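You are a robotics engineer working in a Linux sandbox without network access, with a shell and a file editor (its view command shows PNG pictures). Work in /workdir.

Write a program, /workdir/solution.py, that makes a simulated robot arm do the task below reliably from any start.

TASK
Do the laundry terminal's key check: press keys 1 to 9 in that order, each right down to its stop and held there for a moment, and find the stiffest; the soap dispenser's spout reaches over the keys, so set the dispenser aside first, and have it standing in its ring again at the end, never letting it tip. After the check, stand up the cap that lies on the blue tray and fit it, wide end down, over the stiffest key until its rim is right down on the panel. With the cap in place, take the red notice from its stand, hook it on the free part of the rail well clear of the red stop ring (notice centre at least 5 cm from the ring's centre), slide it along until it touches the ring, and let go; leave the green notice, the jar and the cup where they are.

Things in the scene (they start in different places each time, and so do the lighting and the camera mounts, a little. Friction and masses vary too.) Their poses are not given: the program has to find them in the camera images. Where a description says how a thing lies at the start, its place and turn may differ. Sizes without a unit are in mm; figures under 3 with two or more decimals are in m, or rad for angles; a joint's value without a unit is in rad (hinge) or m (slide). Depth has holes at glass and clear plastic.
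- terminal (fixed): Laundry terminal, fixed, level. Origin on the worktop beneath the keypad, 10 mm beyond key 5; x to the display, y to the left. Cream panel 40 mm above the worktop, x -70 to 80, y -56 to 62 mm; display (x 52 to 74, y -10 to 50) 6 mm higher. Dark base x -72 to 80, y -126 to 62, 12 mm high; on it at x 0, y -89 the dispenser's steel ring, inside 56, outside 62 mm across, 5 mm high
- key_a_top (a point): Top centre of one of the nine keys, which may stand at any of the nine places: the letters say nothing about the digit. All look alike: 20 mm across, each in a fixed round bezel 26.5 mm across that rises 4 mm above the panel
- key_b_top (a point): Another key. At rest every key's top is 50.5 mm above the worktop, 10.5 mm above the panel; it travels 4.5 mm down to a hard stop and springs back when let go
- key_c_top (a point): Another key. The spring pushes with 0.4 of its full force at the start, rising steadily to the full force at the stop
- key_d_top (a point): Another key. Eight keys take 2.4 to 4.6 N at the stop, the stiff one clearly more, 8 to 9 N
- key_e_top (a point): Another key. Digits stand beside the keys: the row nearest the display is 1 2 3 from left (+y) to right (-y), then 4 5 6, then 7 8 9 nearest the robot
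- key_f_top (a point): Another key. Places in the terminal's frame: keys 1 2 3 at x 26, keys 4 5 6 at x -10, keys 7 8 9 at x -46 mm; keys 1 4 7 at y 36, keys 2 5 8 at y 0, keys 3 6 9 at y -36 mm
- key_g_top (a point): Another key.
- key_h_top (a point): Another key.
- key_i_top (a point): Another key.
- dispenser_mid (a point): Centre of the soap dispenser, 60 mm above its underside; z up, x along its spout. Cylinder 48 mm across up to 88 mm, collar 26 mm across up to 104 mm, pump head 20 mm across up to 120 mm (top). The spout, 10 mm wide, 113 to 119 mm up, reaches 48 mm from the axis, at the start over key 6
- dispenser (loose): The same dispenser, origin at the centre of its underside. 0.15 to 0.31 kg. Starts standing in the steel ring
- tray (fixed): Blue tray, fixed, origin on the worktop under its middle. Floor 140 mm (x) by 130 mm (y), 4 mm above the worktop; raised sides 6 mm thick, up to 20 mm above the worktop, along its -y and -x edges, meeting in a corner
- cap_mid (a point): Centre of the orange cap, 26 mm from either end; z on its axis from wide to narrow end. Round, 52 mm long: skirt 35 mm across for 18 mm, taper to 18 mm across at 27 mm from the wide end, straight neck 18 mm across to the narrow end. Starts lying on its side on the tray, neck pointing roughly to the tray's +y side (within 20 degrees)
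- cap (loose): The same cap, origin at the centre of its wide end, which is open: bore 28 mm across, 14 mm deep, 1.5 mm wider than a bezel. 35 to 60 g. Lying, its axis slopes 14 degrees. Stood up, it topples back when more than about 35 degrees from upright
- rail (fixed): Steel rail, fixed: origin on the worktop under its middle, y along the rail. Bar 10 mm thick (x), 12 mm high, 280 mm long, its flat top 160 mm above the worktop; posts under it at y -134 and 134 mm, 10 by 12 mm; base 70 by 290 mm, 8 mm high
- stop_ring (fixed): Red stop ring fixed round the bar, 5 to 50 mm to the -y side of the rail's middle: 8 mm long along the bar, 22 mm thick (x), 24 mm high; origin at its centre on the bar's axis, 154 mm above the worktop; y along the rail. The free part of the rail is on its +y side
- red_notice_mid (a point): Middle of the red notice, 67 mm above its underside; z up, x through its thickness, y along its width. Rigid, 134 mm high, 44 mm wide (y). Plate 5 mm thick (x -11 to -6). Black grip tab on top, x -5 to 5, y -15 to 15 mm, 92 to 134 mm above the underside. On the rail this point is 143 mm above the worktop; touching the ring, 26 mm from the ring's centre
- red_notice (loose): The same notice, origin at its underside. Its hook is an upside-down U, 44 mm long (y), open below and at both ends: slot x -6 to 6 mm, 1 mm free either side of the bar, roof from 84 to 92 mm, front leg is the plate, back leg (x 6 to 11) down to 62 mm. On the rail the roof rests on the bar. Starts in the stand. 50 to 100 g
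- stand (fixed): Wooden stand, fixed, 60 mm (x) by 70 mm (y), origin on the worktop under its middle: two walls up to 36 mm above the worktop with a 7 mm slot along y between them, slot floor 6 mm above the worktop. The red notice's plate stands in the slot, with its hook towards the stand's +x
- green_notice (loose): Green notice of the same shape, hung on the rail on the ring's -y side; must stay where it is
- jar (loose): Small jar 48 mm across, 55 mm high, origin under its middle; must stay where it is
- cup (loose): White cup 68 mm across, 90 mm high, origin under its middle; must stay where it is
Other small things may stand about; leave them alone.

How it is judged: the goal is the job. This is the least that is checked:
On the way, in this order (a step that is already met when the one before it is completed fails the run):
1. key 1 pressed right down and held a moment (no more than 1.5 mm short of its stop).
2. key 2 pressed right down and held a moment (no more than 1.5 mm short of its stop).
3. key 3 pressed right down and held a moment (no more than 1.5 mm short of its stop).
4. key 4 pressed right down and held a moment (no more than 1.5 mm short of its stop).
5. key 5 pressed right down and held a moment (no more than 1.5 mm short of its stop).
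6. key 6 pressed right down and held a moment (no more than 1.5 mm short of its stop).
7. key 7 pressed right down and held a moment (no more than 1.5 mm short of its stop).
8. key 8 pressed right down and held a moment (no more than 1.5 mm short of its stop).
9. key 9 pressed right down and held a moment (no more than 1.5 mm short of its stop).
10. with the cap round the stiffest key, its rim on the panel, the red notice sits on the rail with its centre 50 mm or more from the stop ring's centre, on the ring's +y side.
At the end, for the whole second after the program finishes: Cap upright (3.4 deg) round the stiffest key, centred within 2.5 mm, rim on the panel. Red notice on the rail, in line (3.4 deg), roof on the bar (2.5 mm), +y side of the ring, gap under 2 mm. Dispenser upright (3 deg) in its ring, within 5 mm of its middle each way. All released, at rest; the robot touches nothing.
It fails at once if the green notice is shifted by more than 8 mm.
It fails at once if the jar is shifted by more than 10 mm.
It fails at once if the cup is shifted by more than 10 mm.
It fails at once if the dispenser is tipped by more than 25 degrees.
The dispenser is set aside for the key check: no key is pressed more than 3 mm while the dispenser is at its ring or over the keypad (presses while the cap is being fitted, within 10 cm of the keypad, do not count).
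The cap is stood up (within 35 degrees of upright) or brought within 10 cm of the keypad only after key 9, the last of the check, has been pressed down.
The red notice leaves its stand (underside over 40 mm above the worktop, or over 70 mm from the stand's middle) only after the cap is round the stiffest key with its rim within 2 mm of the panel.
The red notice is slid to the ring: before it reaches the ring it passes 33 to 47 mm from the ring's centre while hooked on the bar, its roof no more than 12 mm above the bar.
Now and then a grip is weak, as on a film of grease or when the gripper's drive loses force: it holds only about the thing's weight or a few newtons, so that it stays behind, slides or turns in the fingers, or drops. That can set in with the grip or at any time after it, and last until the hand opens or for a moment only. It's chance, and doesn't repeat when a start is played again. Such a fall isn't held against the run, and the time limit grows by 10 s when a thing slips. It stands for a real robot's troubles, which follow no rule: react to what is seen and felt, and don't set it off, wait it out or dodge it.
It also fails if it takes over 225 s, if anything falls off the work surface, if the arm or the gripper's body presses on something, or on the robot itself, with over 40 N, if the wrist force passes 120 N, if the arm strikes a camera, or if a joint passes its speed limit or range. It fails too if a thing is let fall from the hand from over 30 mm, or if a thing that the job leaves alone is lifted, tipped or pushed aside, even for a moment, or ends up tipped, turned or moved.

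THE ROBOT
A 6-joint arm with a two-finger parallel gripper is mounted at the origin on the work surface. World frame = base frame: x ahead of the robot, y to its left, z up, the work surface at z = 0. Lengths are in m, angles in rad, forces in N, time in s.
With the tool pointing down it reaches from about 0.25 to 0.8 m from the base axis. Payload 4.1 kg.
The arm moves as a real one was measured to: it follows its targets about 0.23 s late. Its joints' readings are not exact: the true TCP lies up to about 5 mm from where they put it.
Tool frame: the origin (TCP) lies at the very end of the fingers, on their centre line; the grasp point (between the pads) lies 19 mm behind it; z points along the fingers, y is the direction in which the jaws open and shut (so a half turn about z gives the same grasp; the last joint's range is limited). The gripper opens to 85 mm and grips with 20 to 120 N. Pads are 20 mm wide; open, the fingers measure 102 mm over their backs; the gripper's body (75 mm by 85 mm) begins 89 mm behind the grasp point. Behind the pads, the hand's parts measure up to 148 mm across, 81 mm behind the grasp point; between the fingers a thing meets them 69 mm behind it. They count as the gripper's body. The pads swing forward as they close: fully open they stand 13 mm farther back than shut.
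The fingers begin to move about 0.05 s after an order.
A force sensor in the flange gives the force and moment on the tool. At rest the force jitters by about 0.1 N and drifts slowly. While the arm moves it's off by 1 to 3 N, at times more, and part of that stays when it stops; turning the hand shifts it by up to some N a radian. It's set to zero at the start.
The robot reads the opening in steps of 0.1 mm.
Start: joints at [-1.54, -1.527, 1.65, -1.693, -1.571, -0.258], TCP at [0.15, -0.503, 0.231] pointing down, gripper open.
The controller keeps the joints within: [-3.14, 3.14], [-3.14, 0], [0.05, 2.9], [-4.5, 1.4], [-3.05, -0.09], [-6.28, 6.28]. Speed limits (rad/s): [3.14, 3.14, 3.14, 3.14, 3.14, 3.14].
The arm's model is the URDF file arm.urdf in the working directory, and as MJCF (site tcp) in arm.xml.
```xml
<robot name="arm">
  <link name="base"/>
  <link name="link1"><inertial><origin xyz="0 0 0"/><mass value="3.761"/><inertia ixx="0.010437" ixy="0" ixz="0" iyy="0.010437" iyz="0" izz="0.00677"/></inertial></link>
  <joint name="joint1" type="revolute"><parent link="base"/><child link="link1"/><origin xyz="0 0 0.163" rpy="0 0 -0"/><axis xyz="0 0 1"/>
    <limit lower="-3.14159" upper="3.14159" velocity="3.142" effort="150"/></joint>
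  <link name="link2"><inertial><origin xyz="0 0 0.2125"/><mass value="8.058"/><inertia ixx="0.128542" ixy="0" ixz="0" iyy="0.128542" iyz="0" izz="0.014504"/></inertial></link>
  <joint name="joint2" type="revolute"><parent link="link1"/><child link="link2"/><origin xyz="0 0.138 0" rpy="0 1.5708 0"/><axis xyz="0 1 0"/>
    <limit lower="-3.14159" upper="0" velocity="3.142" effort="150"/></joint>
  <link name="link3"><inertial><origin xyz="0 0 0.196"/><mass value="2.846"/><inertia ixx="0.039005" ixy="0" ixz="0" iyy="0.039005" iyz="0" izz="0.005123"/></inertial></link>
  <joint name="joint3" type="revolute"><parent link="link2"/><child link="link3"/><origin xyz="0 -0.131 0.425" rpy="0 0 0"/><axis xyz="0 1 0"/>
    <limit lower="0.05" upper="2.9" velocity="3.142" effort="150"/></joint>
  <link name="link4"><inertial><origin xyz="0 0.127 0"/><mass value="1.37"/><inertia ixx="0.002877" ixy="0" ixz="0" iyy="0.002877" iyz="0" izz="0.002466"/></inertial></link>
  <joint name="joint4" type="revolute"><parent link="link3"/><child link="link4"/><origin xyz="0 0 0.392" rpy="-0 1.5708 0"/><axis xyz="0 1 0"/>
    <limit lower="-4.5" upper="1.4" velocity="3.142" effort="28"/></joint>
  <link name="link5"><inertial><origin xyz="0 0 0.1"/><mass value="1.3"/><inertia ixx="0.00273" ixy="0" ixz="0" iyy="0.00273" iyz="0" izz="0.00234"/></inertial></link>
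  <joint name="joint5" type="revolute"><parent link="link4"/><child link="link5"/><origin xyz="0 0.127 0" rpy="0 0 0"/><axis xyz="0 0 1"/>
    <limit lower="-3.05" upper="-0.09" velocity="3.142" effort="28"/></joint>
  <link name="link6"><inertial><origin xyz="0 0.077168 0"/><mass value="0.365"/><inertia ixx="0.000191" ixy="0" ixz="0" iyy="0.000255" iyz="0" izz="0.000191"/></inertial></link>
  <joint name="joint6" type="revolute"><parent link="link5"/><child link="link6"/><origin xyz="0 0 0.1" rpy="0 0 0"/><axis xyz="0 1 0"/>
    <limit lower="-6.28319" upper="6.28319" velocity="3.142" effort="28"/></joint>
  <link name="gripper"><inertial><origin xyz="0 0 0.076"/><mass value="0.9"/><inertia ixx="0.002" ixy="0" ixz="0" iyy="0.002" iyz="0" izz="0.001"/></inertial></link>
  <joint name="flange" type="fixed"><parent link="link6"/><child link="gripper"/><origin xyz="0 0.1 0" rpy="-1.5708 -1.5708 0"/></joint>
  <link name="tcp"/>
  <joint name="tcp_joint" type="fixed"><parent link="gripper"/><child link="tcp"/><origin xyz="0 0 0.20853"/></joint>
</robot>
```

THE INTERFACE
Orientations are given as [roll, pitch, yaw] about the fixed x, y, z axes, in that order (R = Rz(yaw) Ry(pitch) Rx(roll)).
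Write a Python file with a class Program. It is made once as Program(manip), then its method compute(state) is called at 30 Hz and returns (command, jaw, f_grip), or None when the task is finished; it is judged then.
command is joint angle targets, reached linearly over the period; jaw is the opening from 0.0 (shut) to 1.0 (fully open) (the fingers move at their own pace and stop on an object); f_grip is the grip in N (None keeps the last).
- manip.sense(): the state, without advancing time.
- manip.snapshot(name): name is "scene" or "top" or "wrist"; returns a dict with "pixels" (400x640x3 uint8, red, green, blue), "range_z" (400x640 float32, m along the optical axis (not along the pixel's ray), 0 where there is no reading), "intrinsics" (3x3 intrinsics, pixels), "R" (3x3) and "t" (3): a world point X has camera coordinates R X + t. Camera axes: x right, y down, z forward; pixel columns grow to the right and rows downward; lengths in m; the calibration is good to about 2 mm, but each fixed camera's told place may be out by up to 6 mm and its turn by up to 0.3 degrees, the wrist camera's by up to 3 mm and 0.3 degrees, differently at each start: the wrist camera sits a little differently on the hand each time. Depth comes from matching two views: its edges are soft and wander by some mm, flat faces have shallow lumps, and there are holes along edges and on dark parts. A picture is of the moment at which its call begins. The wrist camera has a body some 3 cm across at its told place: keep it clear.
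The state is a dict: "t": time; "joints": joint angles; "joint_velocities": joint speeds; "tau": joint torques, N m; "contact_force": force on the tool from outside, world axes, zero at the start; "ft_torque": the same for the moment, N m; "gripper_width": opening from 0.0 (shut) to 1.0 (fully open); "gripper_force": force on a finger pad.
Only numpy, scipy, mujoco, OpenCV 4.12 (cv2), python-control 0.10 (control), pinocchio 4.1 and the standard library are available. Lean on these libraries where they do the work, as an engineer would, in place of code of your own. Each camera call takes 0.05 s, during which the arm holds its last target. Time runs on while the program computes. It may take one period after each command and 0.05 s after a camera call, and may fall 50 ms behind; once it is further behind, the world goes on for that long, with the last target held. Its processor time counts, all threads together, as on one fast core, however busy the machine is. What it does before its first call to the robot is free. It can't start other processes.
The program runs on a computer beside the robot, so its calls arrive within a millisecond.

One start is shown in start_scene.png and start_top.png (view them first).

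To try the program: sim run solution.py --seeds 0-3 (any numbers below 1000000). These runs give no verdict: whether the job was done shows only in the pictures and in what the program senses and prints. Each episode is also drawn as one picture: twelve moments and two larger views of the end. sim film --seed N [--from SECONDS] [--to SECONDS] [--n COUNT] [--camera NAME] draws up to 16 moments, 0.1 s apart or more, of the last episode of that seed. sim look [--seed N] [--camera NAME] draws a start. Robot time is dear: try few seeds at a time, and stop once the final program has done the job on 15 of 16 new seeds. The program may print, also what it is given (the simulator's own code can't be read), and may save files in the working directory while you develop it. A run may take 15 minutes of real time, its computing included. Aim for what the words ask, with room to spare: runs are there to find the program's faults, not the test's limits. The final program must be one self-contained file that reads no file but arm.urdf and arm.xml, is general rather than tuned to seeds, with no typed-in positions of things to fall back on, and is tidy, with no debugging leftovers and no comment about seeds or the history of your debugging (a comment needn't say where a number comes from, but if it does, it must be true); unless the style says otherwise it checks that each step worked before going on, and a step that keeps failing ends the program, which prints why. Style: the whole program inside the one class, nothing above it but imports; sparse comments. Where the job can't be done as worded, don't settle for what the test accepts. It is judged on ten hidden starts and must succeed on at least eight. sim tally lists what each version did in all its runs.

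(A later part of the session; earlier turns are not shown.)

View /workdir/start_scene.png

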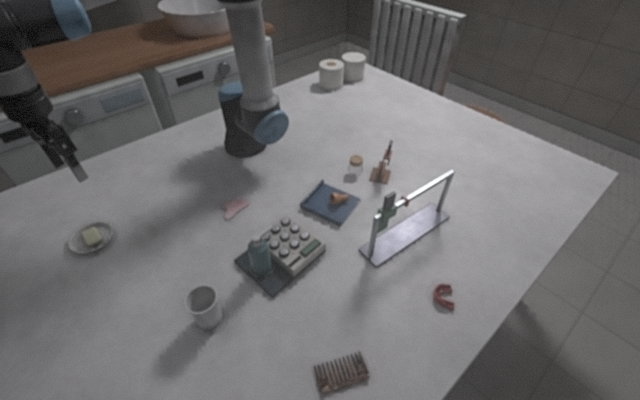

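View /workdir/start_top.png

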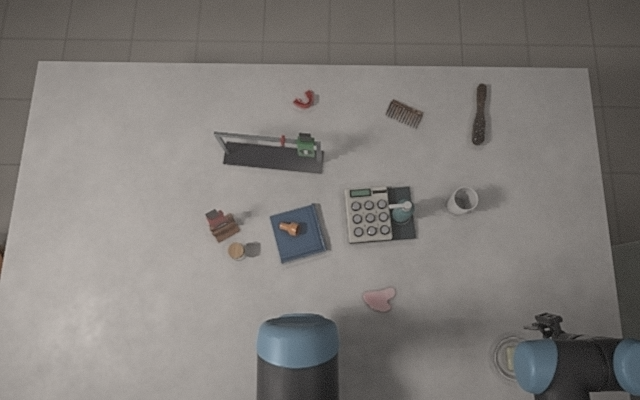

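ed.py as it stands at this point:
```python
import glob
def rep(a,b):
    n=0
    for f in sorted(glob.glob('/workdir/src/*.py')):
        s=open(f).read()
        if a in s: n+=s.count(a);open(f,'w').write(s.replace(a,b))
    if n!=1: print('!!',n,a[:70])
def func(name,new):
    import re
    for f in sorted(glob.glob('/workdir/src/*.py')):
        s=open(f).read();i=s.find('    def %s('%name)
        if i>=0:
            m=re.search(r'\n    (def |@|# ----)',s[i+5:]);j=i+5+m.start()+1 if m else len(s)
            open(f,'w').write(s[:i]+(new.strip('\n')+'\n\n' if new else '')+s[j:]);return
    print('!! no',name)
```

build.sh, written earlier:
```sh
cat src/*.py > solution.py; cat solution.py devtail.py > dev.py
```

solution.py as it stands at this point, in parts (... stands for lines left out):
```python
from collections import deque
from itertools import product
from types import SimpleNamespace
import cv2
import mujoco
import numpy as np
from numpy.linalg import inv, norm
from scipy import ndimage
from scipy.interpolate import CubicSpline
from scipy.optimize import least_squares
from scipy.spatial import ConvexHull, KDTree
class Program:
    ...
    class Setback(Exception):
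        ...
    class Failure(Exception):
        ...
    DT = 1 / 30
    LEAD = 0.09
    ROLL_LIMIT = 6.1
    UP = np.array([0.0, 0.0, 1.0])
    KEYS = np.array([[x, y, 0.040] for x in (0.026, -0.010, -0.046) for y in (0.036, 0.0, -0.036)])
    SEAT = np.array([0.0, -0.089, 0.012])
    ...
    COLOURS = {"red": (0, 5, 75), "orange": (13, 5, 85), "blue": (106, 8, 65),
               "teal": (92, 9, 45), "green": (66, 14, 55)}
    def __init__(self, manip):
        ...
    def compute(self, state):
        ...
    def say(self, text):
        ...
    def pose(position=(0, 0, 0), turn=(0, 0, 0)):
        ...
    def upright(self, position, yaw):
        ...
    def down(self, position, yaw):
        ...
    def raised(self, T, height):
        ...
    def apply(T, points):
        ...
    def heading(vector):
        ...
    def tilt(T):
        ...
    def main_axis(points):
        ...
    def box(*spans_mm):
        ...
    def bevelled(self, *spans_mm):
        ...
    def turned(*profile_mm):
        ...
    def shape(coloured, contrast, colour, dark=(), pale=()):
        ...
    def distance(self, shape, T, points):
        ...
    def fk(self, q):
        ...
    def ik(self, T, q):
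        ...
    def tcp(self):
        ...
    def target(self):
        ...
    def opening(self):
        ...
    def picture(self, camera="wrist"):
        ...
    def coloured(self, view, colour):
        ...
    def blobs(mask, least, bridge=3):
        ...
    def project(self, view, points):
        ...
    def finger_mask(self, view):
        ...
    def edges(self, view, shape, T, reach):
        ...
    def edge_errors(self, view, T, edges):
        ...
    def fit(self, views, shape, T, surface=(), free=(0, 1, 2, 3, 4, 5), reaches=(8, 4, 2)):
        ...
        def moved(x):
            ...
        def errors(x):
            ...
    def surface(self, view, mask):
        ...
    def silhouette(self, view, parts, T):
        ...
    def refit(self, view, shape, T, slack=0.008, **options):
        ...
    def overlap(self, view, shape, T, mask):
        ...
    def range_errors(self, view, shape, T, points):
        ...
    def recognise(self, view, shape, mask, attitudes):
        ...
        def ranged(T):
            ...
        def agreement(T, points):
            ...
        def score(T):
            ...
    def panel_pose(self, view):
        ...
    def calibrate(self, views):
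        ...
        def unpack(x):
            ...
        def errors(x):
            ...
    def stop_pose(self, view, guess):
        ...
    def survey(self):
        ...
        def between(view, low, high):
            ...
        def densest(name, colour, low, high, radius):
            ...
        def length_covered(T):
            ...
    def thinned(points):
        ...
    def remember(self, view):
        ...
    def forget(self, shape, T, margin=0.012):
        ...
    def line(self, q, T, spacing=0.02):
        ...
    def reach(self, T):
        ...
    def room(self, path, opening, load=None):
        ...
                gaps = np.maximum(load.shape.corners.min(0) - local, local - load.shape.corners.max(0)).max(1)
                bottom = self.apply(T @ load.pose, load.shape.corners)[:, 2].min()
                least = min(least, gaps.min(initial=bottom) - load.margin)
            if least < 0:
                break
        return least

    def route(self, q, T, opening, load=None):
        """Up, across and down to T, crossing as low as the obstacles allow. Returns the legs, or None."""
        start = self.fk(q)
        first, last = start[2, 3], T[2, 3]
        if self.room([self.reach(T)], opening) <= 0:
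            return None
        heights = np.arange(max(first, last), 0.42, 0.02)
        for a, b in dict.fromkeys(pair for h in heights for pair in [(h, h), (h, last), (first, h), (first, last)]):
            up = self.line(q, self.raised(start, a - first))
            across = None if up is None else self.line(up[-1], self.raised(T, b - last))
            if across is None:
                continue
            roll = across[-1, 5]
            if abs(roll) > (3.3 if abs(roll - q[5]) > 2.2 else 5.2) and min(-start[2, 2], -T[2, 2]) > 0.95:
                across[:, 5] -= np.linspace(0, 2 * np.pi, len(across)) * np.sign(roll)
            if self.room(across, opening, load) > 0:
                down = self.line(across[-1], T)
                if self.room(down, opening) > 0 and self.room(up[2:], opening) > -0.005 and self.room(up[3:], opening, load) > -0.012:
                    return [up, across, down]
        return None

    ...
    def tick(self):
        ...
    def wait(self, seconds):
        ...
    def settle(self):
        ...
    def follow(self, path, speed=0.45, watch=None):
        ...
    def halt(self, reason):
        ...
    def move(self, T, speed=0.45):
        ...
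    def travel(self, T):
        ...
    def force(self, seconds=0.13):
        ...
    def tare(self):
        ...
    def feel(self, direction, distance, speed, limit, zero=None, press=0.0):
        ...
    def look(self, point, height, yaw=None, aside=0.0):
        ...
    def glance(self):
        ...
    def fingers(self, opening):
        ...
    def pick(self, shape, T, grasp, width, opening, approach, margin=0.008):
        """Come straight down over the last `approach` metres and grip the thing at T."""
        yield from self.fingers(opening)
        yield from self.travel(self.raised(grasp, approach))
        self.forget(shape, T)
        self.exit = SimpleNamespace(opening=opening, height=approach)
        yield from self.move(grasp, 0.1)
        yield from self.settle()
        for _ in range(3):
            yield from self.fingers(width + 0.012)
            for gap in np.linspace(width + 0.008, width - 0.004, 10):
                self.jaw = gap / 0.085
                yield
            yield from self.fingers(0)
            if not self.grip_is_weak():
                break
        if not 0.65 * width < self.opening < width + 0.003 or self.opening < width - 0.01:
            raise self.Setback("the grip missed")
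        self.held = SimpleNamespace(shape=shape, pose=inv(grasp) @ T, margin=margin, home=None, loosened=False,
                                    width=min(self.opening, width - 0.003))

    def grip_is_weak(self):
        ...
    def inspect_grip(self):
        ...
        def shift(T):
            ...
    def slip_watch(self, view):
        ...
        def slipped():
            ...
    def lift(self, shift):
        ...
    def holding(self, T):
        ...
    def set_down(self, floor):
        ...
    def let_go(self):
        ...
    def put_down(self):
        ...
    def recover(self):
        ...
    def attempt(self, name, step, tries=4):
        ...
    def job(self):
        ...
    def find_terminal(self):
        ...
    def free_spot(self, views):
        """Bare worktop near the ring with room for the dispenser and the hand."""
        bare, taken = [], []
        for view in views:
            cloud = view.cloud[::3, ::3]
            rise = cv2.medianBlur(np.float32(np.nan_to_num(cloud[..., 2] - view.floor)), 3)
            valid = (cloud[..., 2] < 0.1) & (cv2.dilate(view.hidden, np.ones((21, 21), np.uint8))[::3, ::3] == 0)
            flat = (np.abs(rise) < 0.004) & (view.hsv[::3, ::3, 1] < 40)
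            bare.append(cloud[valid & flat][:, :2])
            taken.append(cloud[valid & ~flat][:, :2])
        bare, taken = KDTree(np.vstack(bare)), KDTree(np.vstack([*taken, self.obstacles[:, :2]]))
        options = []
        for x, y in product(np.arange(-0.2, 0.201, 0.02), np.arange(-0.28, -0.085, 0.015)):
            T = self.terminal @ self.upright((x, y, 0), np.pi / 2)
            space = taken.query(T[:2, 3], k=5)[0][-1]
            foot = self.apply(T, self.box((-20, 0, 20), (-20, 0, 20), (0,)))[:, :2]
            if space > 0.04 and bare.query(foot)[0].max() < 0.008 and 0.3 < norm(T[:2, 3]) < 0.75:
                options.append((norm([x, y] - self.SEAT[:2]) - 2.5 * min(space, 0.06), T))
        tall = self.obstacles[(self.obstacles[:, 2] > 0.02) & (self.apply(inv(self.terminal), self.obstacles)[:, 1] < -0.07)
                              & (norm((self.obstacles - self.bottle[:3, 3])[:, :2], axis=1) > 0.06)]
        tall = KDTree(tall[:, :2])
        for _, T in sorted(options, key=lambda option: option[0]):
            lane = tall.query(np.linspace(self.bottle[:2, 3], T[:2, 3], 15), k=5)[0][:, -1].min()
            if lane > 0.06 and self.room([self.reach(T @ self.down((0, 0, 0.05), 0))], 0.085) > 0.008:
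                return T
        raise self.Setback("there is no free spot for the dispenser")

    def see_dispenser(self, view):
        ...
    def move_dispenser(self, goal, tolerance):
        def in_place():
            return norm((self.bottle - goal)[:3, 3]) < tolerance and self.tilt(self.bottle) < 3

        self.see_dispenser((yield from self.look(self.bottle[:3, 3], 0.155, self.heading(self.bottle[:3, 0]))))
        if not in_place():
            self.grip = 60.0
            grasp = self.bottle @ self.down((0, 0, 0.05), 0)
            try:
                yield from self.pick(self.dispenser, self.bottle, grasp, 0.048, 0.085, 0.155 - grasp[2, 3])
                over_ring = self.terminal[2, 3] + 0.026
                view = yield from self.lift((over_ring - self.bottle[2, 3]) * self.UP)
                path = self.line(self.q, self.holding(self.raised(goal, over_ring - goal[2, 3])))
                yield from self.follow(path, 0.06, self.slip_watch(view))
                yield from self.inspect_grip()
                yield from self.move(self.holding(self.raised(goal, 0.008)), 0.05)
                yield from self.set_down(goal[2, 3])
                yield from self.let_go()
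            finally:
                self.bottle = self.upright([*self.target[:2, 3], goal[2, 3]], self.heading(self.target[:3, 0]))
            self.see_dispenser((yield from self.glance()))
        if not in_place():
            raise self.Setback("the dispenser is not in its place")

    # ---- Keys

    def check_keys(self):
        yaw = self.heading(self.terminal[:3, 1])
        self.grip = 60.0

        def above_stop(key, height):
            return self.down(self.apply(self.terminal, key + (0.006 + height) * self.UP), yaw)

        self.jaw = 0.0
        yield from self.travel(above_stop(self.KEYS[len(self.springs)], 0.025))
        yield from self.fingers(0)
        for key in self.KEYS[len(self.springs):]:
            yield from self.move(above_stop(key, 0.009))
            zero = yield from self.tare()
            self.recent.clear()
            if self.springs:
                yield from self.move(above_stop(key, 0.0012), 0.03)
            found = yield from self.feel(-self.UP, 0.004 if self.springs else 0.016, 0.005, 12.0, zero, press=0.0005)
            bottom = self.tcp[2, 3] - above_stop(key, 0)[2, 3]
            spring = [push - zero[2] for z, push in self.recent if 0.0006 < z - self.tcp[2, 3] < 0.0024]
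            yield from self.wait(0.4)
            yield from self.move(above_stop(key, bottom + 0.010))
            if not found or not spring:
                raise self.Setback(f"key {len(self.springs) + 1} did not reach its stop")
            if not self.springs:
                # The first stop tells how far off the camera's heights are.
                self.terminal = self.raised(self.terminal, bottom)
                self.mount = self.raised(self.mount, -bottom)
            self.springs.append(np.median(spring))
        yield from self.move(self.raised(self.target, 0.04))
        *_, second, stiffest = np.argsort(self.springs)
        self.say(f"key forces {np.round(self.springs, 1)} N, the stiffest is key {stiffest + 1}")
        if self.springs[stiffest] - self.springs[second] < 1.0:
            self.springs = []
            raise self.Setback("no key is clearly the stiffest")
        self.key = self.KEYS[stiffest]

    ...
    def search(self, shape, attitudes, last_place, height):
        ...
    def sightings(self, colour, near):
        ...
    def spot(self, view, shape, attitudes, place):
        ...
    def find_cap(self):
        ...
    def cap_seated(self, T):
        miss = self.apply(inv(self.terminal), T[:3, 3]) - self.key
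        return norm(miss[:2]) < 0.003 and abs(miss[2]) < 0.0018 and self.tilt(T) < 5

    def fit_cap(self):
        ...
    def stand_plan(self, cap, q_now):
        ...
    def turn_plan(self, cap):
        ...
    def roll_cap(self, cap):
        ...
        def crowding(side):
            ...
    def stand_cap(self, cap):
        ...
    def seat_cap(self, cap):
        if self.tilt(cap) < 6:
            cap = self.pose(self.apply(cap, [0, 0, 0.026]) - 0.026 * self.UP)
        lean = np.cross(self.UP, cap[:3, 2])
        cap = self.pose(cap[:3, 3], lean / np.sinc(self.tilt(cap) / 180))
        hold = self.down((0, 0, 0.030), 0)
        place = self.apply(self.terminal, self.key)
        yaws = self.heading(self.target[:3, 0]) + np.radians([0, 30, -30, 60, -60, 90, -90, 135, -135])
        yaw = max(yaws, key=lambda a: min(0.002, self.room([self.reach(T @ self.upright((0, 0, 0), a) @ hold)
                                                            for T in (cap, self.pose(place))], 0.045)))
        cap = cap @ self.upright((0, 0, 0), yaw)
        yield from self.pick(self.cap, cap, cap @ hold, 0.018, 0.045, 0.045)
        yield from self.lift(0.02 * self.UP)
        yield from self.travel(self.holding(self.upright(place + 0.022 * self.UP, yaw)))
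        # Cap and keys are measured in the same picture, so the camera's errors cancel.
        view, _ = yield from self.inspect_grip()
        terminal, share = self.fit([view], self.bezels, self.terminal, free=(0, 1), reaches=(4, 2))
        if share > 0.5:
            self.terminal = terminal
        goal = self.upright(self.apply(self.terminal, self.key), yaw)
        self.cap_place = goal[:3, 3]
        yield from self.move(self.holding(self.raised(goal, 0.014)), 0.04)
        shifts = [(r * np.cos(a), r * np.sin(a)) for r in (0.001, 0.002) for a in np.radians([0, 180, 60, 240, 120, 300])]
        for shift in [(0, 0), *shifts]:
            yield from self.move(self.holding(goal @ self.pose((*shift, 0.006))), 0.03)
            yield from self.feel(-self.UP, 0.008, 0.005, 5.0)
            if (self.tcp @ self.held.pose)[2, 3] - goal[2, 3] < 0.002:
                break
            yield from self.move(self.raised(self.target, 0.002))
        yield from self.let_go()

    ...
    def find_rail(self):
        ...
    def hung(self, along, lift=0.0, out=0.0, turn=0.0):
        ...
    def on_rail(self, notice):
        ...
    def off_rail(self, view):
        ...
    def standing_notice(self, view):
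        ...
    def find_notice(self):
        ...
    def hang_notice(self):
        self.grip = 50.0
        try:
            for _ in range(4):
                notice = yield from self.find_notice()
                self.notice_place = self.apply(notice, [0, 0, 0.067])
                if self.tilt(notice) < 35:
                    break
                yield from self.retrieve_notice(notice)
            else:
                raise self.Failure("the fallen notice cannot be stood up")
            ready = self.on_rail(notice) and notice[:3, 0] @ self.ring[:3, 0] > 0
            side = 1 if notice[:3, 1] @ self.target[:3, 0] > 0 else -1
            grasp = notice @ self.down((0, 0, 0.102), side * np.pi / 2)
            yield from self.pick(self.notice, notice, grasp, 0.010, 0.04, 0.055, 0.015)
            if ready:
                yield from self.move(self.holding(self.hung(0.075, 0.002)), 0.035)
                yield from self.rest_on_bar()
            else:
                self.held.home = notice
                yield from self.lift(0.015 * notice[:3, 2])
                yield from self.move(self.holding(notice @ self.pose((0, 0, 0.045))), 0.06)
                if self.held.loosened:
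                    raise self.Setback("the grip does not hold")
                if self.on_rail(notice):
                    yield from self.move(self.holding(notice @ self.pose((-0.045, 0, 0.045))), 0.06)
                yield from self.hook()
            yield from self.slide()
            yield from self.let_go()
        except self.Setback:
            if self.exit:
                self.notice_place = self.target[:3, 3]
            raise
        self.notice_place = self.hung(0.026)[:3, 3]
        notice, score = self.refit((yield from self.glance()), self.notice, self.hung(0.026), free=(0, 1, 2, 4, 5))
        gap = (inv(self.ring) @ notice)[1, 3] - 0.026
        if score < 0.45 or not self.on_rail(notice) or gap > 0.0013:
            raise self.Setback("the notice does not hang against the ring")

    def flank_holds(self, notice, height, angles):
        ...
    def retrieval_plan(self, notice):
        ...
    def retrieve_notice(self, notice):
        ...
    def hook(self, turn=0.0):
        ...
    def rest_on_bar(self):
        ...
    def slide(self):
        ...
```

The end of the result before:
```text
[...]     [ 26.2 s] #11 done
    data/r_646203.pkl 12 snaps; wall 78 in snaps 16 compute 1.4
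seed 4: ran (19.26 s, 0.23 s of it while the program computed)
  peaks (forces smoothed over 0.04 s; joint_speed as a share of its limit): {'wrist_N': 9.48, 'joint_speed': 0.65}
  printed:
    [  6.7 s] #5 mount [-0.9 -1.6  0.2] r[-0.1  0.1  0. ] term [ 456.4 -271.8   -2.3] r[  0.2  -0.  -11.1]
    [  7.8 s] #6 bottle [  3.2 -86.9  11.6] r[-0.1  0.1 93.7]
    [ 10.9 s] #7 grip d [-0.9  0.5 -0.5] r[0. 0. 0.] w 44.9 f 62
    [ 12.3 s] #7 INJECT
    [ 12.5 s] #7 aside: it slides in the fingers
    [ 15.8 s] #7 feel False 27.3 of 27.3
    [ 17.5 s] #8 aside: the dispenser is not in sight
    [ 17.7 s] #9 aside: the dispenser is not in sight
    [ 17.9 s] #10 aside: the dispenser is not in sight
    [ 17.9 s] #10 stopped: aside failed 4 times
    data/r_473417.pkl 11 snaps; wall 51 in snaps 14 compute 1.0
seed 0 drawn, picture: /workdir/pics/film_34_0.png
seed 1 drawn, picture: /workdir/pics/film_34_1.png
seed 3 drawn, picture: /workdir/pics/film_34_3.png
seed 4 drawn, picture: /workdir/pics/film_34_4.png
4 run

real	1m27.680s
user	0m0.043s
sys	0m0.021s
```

```bash
cd /workdir; sim film --seed 1 --from 11.6 --to 16.4 --n 12 --camera wrist; sim film --seed 4 --from 12.1 --to 16.9 --n 12 --camera wrist; python - <<'E'
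import glob,os,cv2,numpy as np
f=sorted(glob.glob('pics/*.png'),key=os.path.getmtime)[-2:];cv2.imwrite('pics/m.png',np.vstack([cv2.imread(x) for x in f]))
E
```

View /workdir/pics/m.png

```text
picture: /workdir/pics/part_0_1.png
picture: /workdir/pics/part_1_4.png
```

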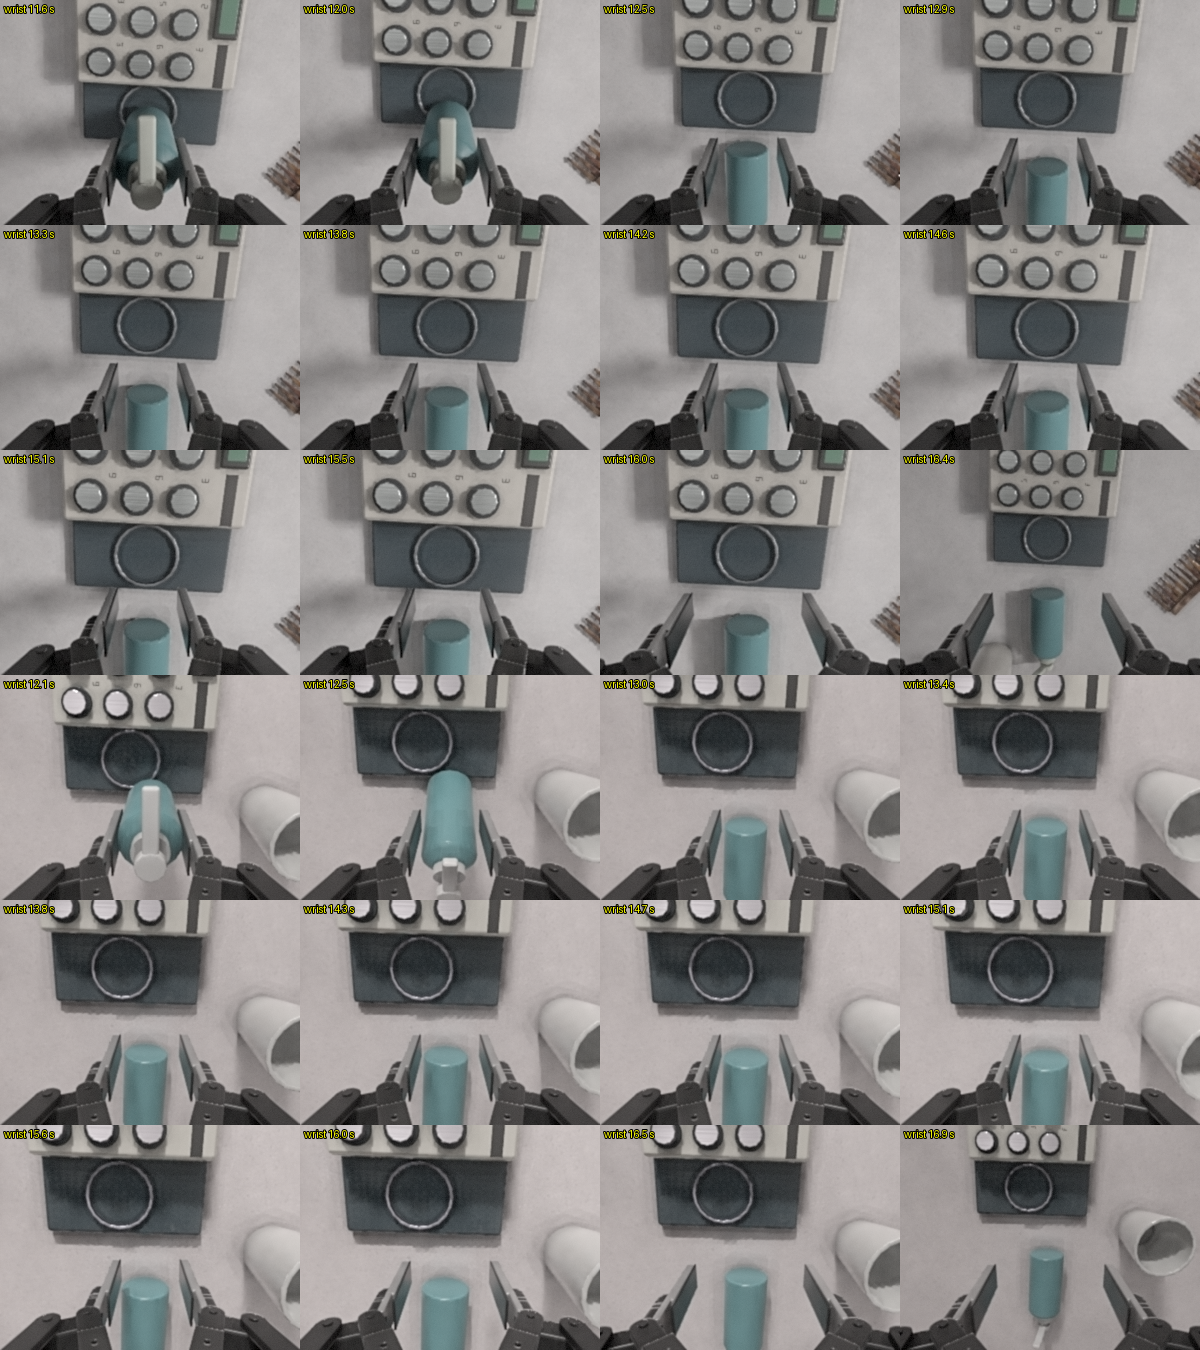

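```bash
cd /workdir; python - <<'E'
from ed import *
rep("product(np.arange(-0.2, 0.201, 0.02), np.arange(-0.28, -0.085, 0.015))","product(np.arange(-0.21, 0.211, 0.015), np.arange(-0.275, -0.09, 0.015))")
rep('''            if space > 0.04 and bare.query(foot)[0].max() < 0.008 and 0.3 < norm(T[:2, 3]) < 0.75:
                options.append((norm([x, y] - self.SEAT[:2]) - 2.5 * min(space, 0.06), T))
''','''            aside = norm([x, y] - self.SEAT[:2]) > 0.11 and norm(self.KEYS[:, :2] - [x, y + 0.048], axis=1).min() > 0.095
            if aside and space > 0.04 and bare.query(foot)[0].max() < 0.008 and 0.3 < norm(T[:2, 3]) < 0.77:
                # Carried along x, the dispenser has a pad on either side that it could topple to.
                options.append((abs(x) + 2.5 * abs(y - self.SEAT[1]) - 2.5 * min(space, 0.06), T))
''')
rep('''        yaw = self.heading(self.terminal[:3, 1])
        self.grip = 60.0
''','''        corners = [self.pose(self.apply(self.terminal, key)) for key in self.KEYS[[0, 2, 6, 8]]]
        yaw = self.roomy_yaw(corners, self.down((0, 0, 0.006), 0), 0.0)
        self.grip = 60.0
''')
rep('''        self.jaw = 0.0
        yield from self.travel(above_stop(self.KEYS[len(self.springs)], 0.025))
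        yield from self.fingers(0)
''','''        yield from self.fingers(0)
        yield from self.travel(above_stop(self.KEYS[len(self.springs)], 0.02))
''')
rep('''        yaws = self.heading(self.target[:3, 0]) + np.radians([0, 30, -30, 60, -60, 90, -90, 135, -135])
        yaw = max(yaws, key=lambda a: min(0.002, self.room([self.reach(T @ self.upright((0, 0, 0), a) @ hold)
                                                            for T in (cap, self.pose(place))], 0.045)))
''','''        yaw = self.roomy_yaw([cap, self.pose(place)], hold, 0.045)
''')
rep('''    def route(self''','''    def roomy_yaw(self, places, hold, opening):
        """The yaw nearest to the present one that leaves the hand room at all the places."""
        def space(yaw):
            return min(0.008, *(self.room([self.reach(T @ self.upright((0, 0, 0), yaw) @ hold)], opening) for T in places))

        return max(self.heading(self.target[:3, 0]) + np.radians([0, 30, -30, 60, -60, 90, -90, 135, -135]), key=space)

    def route(self''')
rep('''            raise self.Setback("the dispenser is not in its place")
''','''            raise self.Setback("the dispenser is not in its place")
        off_ring = norm(self.bottle[:3, 3] - self.apply(self.terminal, self.SEAT))
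        self.say(f"the dispenser stands {1000 * off_ring:.1f} mm from the middle of its ring")
''')
rep('''        return norm(miss[:2]) < 0.003 and abs(miss[2]) < 0.0018 and self.tilt(T) < 5
''','''        seated = norm(miss[:2]) < 0.003 and abs(miss[2]) < 0.0015 and self.tilt(T) < 5
        if seated:
            self.say(f"the cap is seated, off by {np.round(1000 * miss, 1)} mm and {self.tilt(T):.1f} degrees")
        return seated
''')
rep('''            raise self.Setback("the notice does not hang against the ring")
''','''            raise self.Setback("the notice does not hang against the ring")
        self.say(f"the notice hangs against the ring, measured gap {1000 * gap:.1f} mm")
''')
rep("if score < 0.45 or not self.on_rail","if score < 0.35 or not self.on_rail")
E
sh build.sh; wc solution.py; awk 'length>120' solution.py | wc -l; sed -n '/---- Vision/,$p' solution.py | head -330
```

```bash
cd /workdir; time sim run solution.py --seeds 100-103
```

```text
 1319  7575 69013 solution.py
14
    # ---- Vision

    def picture(self, camera="wrist"):
        shot = self.manip.snapshot(camera)
        told = np.eye(4)
        told[:3, :3], told[:3, 3] = shot["R"], shot["t"]
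        view = SimpleNamespace(K=np.array(shot["intrinsics"]), eye=inv(told), depth=shot["range_z"],
                               tcp=self.tcp, opening=self.opening)
        if camera == "wrist":
            view.eye = view.tcp @ self.mount @ inv(view.tcp) @ view.eye
            view.depth = view.depth * np.float32(self.depth_scale)
        depth = np.where(view.depth > 0, view.depth, np.nan)
        rows, cols = np.ogrid[:depth.shape[0], :depth.shape[1]]
        rays = [(cols - view.K[0, 2]) / view.K[0, 0], (rows - view.K[1, 2]) / view.K[1, 1], 1]
        view.cloud = self.apply(view.eye, np.stack([ray * depth for ray in rays], -1))
        worktop = np.abs(view.cloud[::4, ::4, 2]) < 0.015
        view.floor = np.percentile(view.cloud[::4, ::4, 2][worktop], 40) if worktop.any() else 0.0
        if camera != "wrist":
            view.cloud[..., 2] -= view.floor
        if camera == "top":
            grey = np.median(shot["pixels"][::4, ::4][worktop], axis=0)
            self.white = np.float32(grey.mean() / grey)
        view.rgb = shot["pixels"] * self.white
        view.hsv = cv2.cvtColor(cv2.blur(view.rgb, (3, 3)).clip(0, 255).astype(np.uint8), cv2.COLOR_RGB2HSV)
        if camera == "wrist":
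            view.hidden = self.finger_mask(view)
        return view

    def coloured(self, view, colour):
        hue, tolerance, saturation = self.COLOURS[colour]
        h, s, v = cv2.split(view.hsv)
        return (np.abs((h.astype(np.int16) - hue + 90) % 180 - 90) <= tolerance) & (s > saturation) & (v > 25)

    @staticmethod
    def blobs(mask, least, bridge=3):
        joined = cv2.dilate(mask.astype(np.uint8), np.ones((bridge, bridge), np.uint8))
        labels = cv2.connectedComponents(joined)[1] * mask
        sizes = np.bincount(labels.ravel())[1:]
        return [labels == i + 1 for i in np.argsort(-sizes)[:6] if sizes[i] >= least]

    def project(self, view, points):
        p = self.apply(inv(view.eye), points) @ view.K.T
        return p[:, :2] / np.maximum(p[:, 2:], 0.01)

    def finger_mask(self, view):
        half = 500 * view.opening
        end = 4 - 13 * (view.opening / 0.085) ** 2
        mask = np.zeros(view.hsv.shape[:2], np.uint8)
        for side, part in product((1, -1), (self.box((-13, 13), (half - 1.5, half + 11), (-50, end)),
                                            self.box((-22, 22), (half - 8, 76), (-110, end - 42)))):
            corners = self.project(view, self.apply(view.tcp, part * [1, side, 1]))
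            cv2.fillConvexPoly(mask, cv2.convexHull(np.int32(corners)), 1)
        return mask

    def edges(self, view, shape, T, reach):
        """Pair points of the model's outline with the strongest image edge within `reach` pixels."""
        flat = [self.project(view, self.apply(T, part)).astype(np.float32) for part in shape.parts]
        hulls = [cv2.convexHull(f, returnPoints=False).ravel() for f in flat]
        outlines = [f[hull] for f, hull in zip(flat, hulls)]
        points, normals = [], []
        for i in range(shape.outlined):
            others = [o for j, o in enumerate(outlines) if j != i
                      and np.all(o.min(0) < flat[i].max(0) + 2) and np.all(o.max(0) > flat[i].min(0) - 2)]
            for a, b in zip(hulls[i], np.roll(hulls[i], -1)):
                along = flat[i][b] - flat[i][a]
                length = max(float(norm(along)), 1e-6)
                normal = np.array([along[1], -along[0]]) / length
                count = min(int(length / 5 + 0.75), 20)
                for s in (np.arange(count) + 0.5) / count:
                    outside = tuple(map(float, flat[i][a] + s * along + 2.5 * normal))
                    if all(cv2.pointPolygonTest(o, outside, True) < -1.5 for o in others):
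                        points.append((1 - s) * shape.parts[i][a] + s * shape.parts[i][b])
                        normals.append(normal)
        points, normals = np.reshape(points, (-1, 3)), np.reshape(normals, (-1, 2))
        pixels = self.project(view, self.apply(T, points))
        offsets = np.arange(-reach - 2, reach + 2.1, 0.25)
        lines = (pixels[:, None] + offsets[:, None] * normals[:, None]).transpose(2, 0, 1)[::-1]
        profiles = ndimage.map_coordinates(view.rgb @ shape.contrast, lines, order=1, mode="nearest")
        fall = -4 * ndimage.gaussian_filter1d(profiles, 3, axis=1, order=1)
        best = fall.argmax(1)
        hidden = ndimage.map_coordinates(view.hidden, pixels.T[::-1], order=0, cval=1) > 0
        found = ~hidden & (fall.max(1) > 3) & (np.abs(offsets[best]) <= reach)
        matches = pixels + offsets[best, None] * normals
        return SimpleNamespace(points=points[found], normals=normals[found], pixels=matches[found],
                               share=found.sum() / max((~hidden).sum(), 1))

    def edge_errors(self, view, T, edges):
        return ((self.project(view, self.apply(T, edges.points)) - edges.pixels) * edges.normals).sum(1)

    def fit(self, views, shape, T, surface=(), free=(0, 1, 2, 3, 4, 5), reaches=(8, 4, 2)):
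        """Refine a pose on outlines and depth points. Returns it with the share of the outline that was found."""
        free, middle = list(free), self.pose(shape.corners.mean(0))
        surface = np.reshape(surface, (-1, 3))
        surface = surface[::len(surface) // 200 + 1]

        def moved(x):
            step = np.zeros(6)
            step[free] = x
            return T @ middle @ self.pose(step[:3] * 1e-3, step[3:] * 0.02) @ inv(middle)

        def errors(x):
            guess = moved(x)
            parts = [self.edge_errors(view, guess, e) * 4 / reach for view, e in zip(views, pairs)]
            if len(surface):
                parts.append(self.distance(shape, guess, surface) / (0.0015 if reach else 0.004))
            return np.concatenate([*parts, 0.1 * x])

        for reach in reaches:
            pairs = [self.edges(view, shape, T, reach) for view in views if reach]
            T = moved(least_squares(errors, np.zeros(len(free)), loss="cauchy", x_scale=5, max_nfev=12, ftol=1e-3).x)
        return T, np.mean([e.share for e in pairs])

    def surface(self, view, mask):
        points = view.cloud[cv2.erode(mask.astype(np.uint8), np.ones((5, 5), np.uint8)) > 0]
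        return points[np.isfinite(points[:, 2])]

    def silhouette(self, view, parts, T):
        drawn = np.zeros(view.depth.shape, np.uint8)
        for part in parts:
            cv2.fillConvexPoly(drawn, cv2.convexHull(np.int32(self.project(view, self.apply(T, part)).round())), 1)
        return drawn > view.hidden

    def refit(self, view, shape, T, slack=0.008, **options):
        """Refine a nearly known pose. Returns it with a score from 0 to 1."""
        around = cv2.dilate(self.silhouette(view, shape.parts, T).astype(np.uint8), np.ones((41, 1), np.uint8))
        points = self.surface(view, around > view.hidden)[::7]
        T, _ = self.fit([view], shape, T, points[self.distance(shape, T, points) < slack], **options)
        points = self.surface(view, self.silhouette(view, shape.parts, T))[::5]
        edges = self.edges(view, shape, T, 2)
        depth = np.exp(-(self.distance(shape, T, points) / 0.002) ** 2).sum() / (len(points) + 1)
        outline = np.exp(-(self.edge_errors(view, T, edges) / 1.2) ** 2).sum() / (len(edges.points) + 1)
        return T, (depth + outline * edges.share) / 2

    def overlap(self, view, shape, T, mask):
        drawn = self.silhouette(view, shape.coloured, T)
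        return np.count_nonzero(drawn & mask) / np.count_nonzero(drawn | mask)

    def range_errors(self, view, shape, T, points):
        """How far each point lies behind the model's near side, along its ray; infinite where the ray misses."""
        eye = self.apply(inv(T), view.eye[:3, 3])
        rays = self.apply(inv(T), points) - eye
        nearest = np.full(len(points), np.inf)
        for faces in shape.faces:
            slope = rays @ faces[:, :3].T + 1e-12
            crossing = -(faces[:, :3] @ eye + faces[:, 3]) / slope
            entry, leave = np.where(slope < 0, crossing, 0).max(1), np.where(slope > 0, crossing, np.inf).min(1)
            nearest = np.minimum(nearest, np.where(entry < leave, entry, np.inf))
        return (1 - nearest) * norm(rays, axis=1)

    def recognise(self, view, shape, mask, attitudes):
        """The pose that best explains a coloured blob, starting from a list of attitudes, and its score."""
        points = self.surface(view, mask)
        if len(points) < 30:
            return None, 0
        centre, points = points.mean(0), points[::len(points) // 200 + 1]
        ray = (centre - view.eye[:3, 3]) / norm(centre - view.eye[:3, 3])
        middle = np.percentile(np.vstack(shape.coloured), [0, 100], axis=0).mean(0)

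        def ranged(T):
            errors = self.range_errors(view, shape, T, points)
            return self.pose(np.median(np.r_[0, errors[np.isfinite(errors)]]) * ray) @ T

        def agreement(T, points):
            return np.exp(-(self.range_errors(view, shape, T, points) / 0.005) ** 2).sum() / (len(points) + 1)

        def score(T):
            covered = self.surface(view, self.silhouette(view, shape.parts, T))[::15]
            return self.overlap(view, shape, T, mask) * min(agreement(T, points), agreement(T, covered))

        starts = [ranged(self.pose(centre) @ attitude @ self.pose(-middle)) for attitude in attitudes]
        starts = sorted(starts, key=lambda T: -agreement(T, points))[:16]
        best = None, 0
        for T in sorted(starts, key=score, reverse=True)[:4]:
            T, _ = self.fit([view], shape, T, points, reaches=(12, 8))
            T, _ = self.fit([view], shape, ranged(T), points, reaches=(6, 3, 2))
            best = max(best, (T, score(T)), key=lambda result: result[1])
            if best[1] > 0.68:
                break
        return best

    def panel_pose(self, view):
        local = self.apply(inv(self.terminal), view.cloud)
        level = (np.abs(local[..., 2] - 0.045) < 0.013) & (np.abs(local[..., :2]).max(-1) < 0.11) & (view.hsv[..., 1] < 45)
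        solid = cv2.morphologyEx(level.astype(np.uint8), cv2.MORPH_CLOSE, np.ones((3, 3), np.uint8))
        solid[cv2.dilate(self.coloured(view, "teal").astype(np.uint8), np.ones((7, 7), np.uint8)) > 0] = 0
        solid = cv2.morphologyEx(solid, cv2.MORPH_OPEN, cv2.getStructuringElement(cv2.MORPH_ELLIPSE, (9, 9)))
        for blob in self.blobs((solid > 0) & level, 3000)[:1]:
            centre, _, angle = cv2.minAreaRect(np.float32(view.cloud[blob][:, :2]))
            poses = [self.upright([*centre, 0], np.radians(angle + turn)) @ self.pose((-0.005, -0.003, 0))
                     for turn in (0, 90, 180, 270)]
            guess = min(poses, key=lambda T: norm(T - self.terminal))
            for x, y in product((0, 0.008, -0.008), repeat=2):
                T, share = self.fit([view], self.bezels, guess @ self.pose((x, y, 0)), free=(0, 1, 2, 5), reaches=(6, 2))
                if share > 0.75:
                    return T
        raise self.Setback("the keys are not in sight")

    def calibrate(self, views):
        """Solve for the terminal's pose and the wrist camera's mount from several heights and turns of the hand."""
        pairs = []
        for view in views:
            self.terminal = self.panel_pose(view)
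            pairs.append(self.edges(view, self.bezels, self.terminal, 2))
        lens = self.pose((inv(views[0].tcp) @ views[0].eye)[:3, 3])
        spread = np.r_[np.repeat([0.002, 0.003, 0.005], 3), 0.004, 0.004, 0.02]

        def unpack(x):
            x = x[:12] * spread
            return lens @ self.pose(x[:3], x[3:6]) @ inv(lens), self.terminal @ self.pose(x[6:9], x[9:])

        def errors(x):
            mount, terminal = unpack(x)
            blur = x[12]
            return np.concatenate([x] + [self.edge_errors(v, v.tcp @ inv(mount) @ inv(v.tcp) @ terminal, e) - blur
                                         for v, e in zip(views, pairs)])

        mount, self.terminal = unpack(least_squares(errors, np.zeros(13), loss="soft_l1", max_nfev=15).x)
        self.mount = mount @ self.mount
        scales = []
        for view in views:
            shift = view.tcp @ mount @ inv(view.tcp)
            view.eye, view.cloud = shift @ view.eye, self.apply(shift, view.cloud)
            local = self.apply(inv(self.terminal), view.cloud[::2, ::2]) - 0.04 * self.UP
            panel = np.median(local[(np.abs(local) < [0.065, 0.055, 0.003]).all(-1), 2])
            scales.append(1 + panel / (view.eye[2, 3] - 0.04))
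        self.depth_scale *= np.mean(scales[1:])

    def stop_pose(self, view, guess):
        """The stop ring's pose, with y along the free part of the bar."""
        local = self.apply(inv(guess), view.cloud)
        top = (np.abs(local[..., 0]) < 0.03) & (np.abs(local[..., 2] - 0.006) < 0.014) & (view.hidden == 0)
        red = view.cloud[top & self.coloured(view, "red") & (np.abs(local[..., 1]) < 0.10)]
        if len(red) < 30:
            raise self.Setback("the stop ring is not in sight")
        centre = np.median(red, axis=0)
        ahead = (view.cloud - centre) @ guess[:3, 1]
        bar = view.cloud[top & (ahead > 0.012) & (ahead < 0.135)]
        if len(bar) < 200:
            raise self.Setback("the rail is not in sight")
        height = np.percentile(bar[:, 2], 65)
        along = self.main_axis(bar[bar[:, 2] > height - 0.003])
        along *= np.sign(along @ guess[:3, 1])
        T = self.upright([*centre[:2], height - 0.006], self.heading(along) - np.pi / 2)
        T, share = self.fit([view], self.stop, T, free=(0, 1))
        if share < 0.5:
            raise self.Setback("the stop ring does not look right")
        return T

    def survey(self):
        """Rough places of the terminal, tray, rail and notice, and a first obstacle map, from the fixed cameras."""
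        views = top, _ = self.picture("top"), self.picture("scene")
        for view in views:
            robot = cv2.dilate((view.cloud[..., 2] > 0.235).astype(np.uint8), np.ones((17, 17), np.uint8)) > 0
            radius = norm(view.cloud[..., :2], axis=-1)
            view.bench = ~robot & (radius > 0.15) & (radius < 1) & (view.cloud[..., 0] > 0) & (view.cloud[..., 2] > -0.02)

        def between(view, low, high):
            return view.bench & (view.cloud[..., 2] > low) & (view.cloud[..., 2] < high)

        def densest(name, colour, low, high, radius):
            points = np.vstack([v.cloud[between(v, low, high) & self.coloured(v, colour)] for v in views]) * [1, 1, 0]
            if len(points) < 10:
                raise self.Setback(f"the {name} is not in sight")
            groups = KDTree(points).query_ball_point(points[::len(points) // 100 + 1], radius)
            return np.median(points[max(groups, key=len)], axis=0)

        self.tray = densest("tray", "blue", -0.02, 0.03, 0.1)
        self.stand = densest("red notice", "red", 0.045, 0.12, 0.04)
        bottle = densest("dispenser", "teal", 0.05, 0.12, 0.04)
        green = densest("green notice", "green", 0.1, 0.2, 0.04)

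        level = ndimage.binary_opening(ndimage.binary_closing(between(top, 0.029, 0.06)), iterations=4)
        middles = [top.cloud[blob & top.bench].mean(0) * [1, 1, 0] for blob in self.blobs(level, 1000)]
        middles = [middle for middle in middles if norm(middle - bottle) < 0.15]
        if not middles:
            raise self.Setback("the terminal is not in sight")
        self.terminal = self.upright(middles[0], self.heading(middles[0] - bottle) - np.pi / 2)

        high = np.vstack([view.cloud[between(view, 0.125, 0.18)] for view in views])

        def length_covered(T):
            local = self.apply(inv(T), high)
            local = local[(np.abs(local[:, 0]) < 0.012) & (np.abs(local[:, 1] - 0.13) < 0.11)]
            return len(np.unique(local[:, 1] // 0.01)) + len(local) / 100

        rail = max((self.upright(green, yaw) for yaw in np.radians(np.arange(0, 360, 2))), key=length_covered)
        self.ring = rail @ self.pose((0, 0.07, 0.154))
        frame = self.apply(rail, np.mgrid[0:1, -0.05:0.245:0.01, 0.07:0.165:0.015].reshape(3, -1).T)
        self.obstacles = self.thinned(np.vstack([top.cloud[between(top, 0.018, 0.23)], frame]))

    @staticmethod
    def thinned(points):
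        return points[np.unique(np.floor(points / 0.006) @ [1e6, 1e3, 1], return_index=True)[1]]

    def remember(self, view):
        """Replace the part of the obstacle map that this view sees."""
        kernel = np.ones((5, 5), np.uint8)
        nearest = cv2.erode(np.where(view.depth > 0, view.depth, np.float32(9)), kernel)
        hand = cv2.dilate(view.hidden, np.ones((15, 15), np.uint8)) > 0
        hand |= self.apply(inv(view.tcp), view.cloud)[..., 2] < -0.06
        pixels = self.project(view, self.obstacles).T[::-1]
        measured = ndimage.map_coordinates(np.where(hand | (nearest > 8), 0, nearest), pixels, order=0)
        seen = (measured > 0) & (self.apply(inv(view.eye), self.obstacles)[:, 2] < measured + 0.01)
        solid = ~hand & (cv2.dilate(view.depth, kernel) - nearest < 0.025) & (view.cloud[..., 2] > view.floor + 0.0075)
        solid &= (view.cloud[..., 2] < 0.23) & (norm(view.cloud[..., :2], axis=-1) > 0.24)
        self.obstacles = self.thinned(np.vstack([view.cloud[::2, ::2][solid[::2, ::2]], self.obstacles[~seen]]))

    def forget(self, shape, T, margin=0.012):
        self.obstacles = self.obstacles[self.distance(shape, T, self.obstacles) > margin]

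    # ---- Planning

    def line(self, q, T, spacing=0.02):
        """Joint waypoints that take the tool straight to T, or None if it is out of reach."""
        start = self.fk(q)
        shift, turn = T[:3, 3] - start[:3, 3], cv2.Rodrigues(start[:3, :3].T @ T[:3, :3])[0].ravel()
        path = [q]
        for s in np.linspace(0, 1, int(max(norm(shift), 0.15 * norm(turn)) / spacing) + 3)[1:]:
            q = self.ik(self.pose(s * shift) @ start @ self.pose(turn=s * turn), q)
            if q is None or np.abs(q - path[-1]).max() > 25 * spacing:
                return None
            path.append(q)
        return np.array(path)

    def reach(self, T):
        yaw = self.heading(T[:3, 3]) - 0.25
        roll = (yaw - self.heading(T[:3, 1]) + np.pi / 2) % (2 * np.pi) - np.pi
        return self.ik(T, np.array([yaw, -1.4, 1.8, -2.0, -np.pi / 2, roll]))

    def room(self, path, opening, load=None):
```

```text
seed 100: ran (143.45 s, 3.62 s of it while the program computed)
  peaks (forces smoothed over 0.04 s; joint_speed as a share of its limit): {'wrist_N': 18.4, 'joint_speed': 0.66}
  printed:
    [ 17.8 s] the dispenser stands 149.5 mm from the middle of its ring
    [ 44.5 s] key forces [2.6 2.8 3.3 3.3 4.6 2.6 3.5 8.  2.4] N, the stiffest is key 8
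    [ 51.5 s] fitting the cap: the grip does not hold
    [107.2 s] the cap is seated, off by [ 0.8 -0.5 -0.1] mm and 0.7 degrees
    [118.7 s] the dispenser stands 1.3 mm from the middle of its ring
    [142.1 s] the notice hangs against the ring, measured gap -0.4 mm
    [142.1 s] done
seed 101: ran (104.02 s, 0.71 s of it while the program computed)
  peaks (forces smoothed over 0.04 s; joint_speed as a share of its limit): {'wrist_N': 20.47, 'joint_speed': 0.66}
  printed:
    [ 18.0 s] the dispenser stands 149.5 mm from the middle of its ring
    [ 44.7 s] key forces [2.6 3.4 2.8 3.7 4.2 3.2 2.3 7.3 2.5] N, the stiffest is key 8
    [ 67.3 s] the cap is seated, off by [ 0.1 -0.8 -1.1] mm and 1.1 degrees
    [ 79.0 s] the dispenser stands 1.7 mm from the middle of its ring
    [102.7 s] the notice hangs against the ring, measured gap -0.4 mm
    [102.7 s] done
seed 102: ran (110.57 s, 1.02 s of it while the program computed)
  peaks (forces smoothed over 0.04 s; joint_speed as a share of its limit): {'wrist_N': 18.29, 'joint_speed': 0.66}
  printed:
    [ 18.7 s] the dispenser stands 149.5 mm from the middle of its ring
    [ 44.0 s] key forces [2.9 3.6 7.  2.6 2.1 2.1 3.1 3.  2.2] N, the stiffest is key 3
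    [ 62.1 s] fitting the cap: the grip does not hold
    [ 75.6 s] the cap is seated, off by [ 0.3 -0.3 -0.5] mm and 0.3 degrees
    [ 87.3 s] the dispenser stands 1.3 mm from the middle of its ring
    [109.2 s] the notice hangs against the ring, measured gap -0.6 mm
    [109.2 s] done
seed 103: ran (103.0 s, 0.65 s of it while the program computed)
  peaks (forces smoothed over 0.04 s; joint_speed as a share of its limit): {'wrist_N': 18.65, 'joint_speed': 0.66}
  printed:
    [ 17.6 s] the dispenser stands 149.5 mm from the middle of its ring
    [ 43.8 s] key forces [2.5 3.2 3.5 2.3 3.9 2.  3.1 7.5 3.4] N, the stiffest is key 8
    [ 67.1 s] the cap is seated, off by [ 0.9 -0.3 -0.3] mm and 0.7 degrees
    [ 78.5 s] the dispenser stands 1.5 mm from the middle of its ring
    [101.7 s] the notice hangs against the ring, measured gap -0.7 mm
    [101.7 s] done
seed 100 drawn, picture: /workdir/pics/film_38_100.png
seed 101 drawn, picture: /workdir/pics/film_38_101.png
seed 102 drawn, picture: /workdir/pics/film_38_102.png
seed 103 drawn, picture: /workdir/pics/film_38_103.png
4 run

real	6m34.718s
user	0m0.026s
sys	0m0.018s
```

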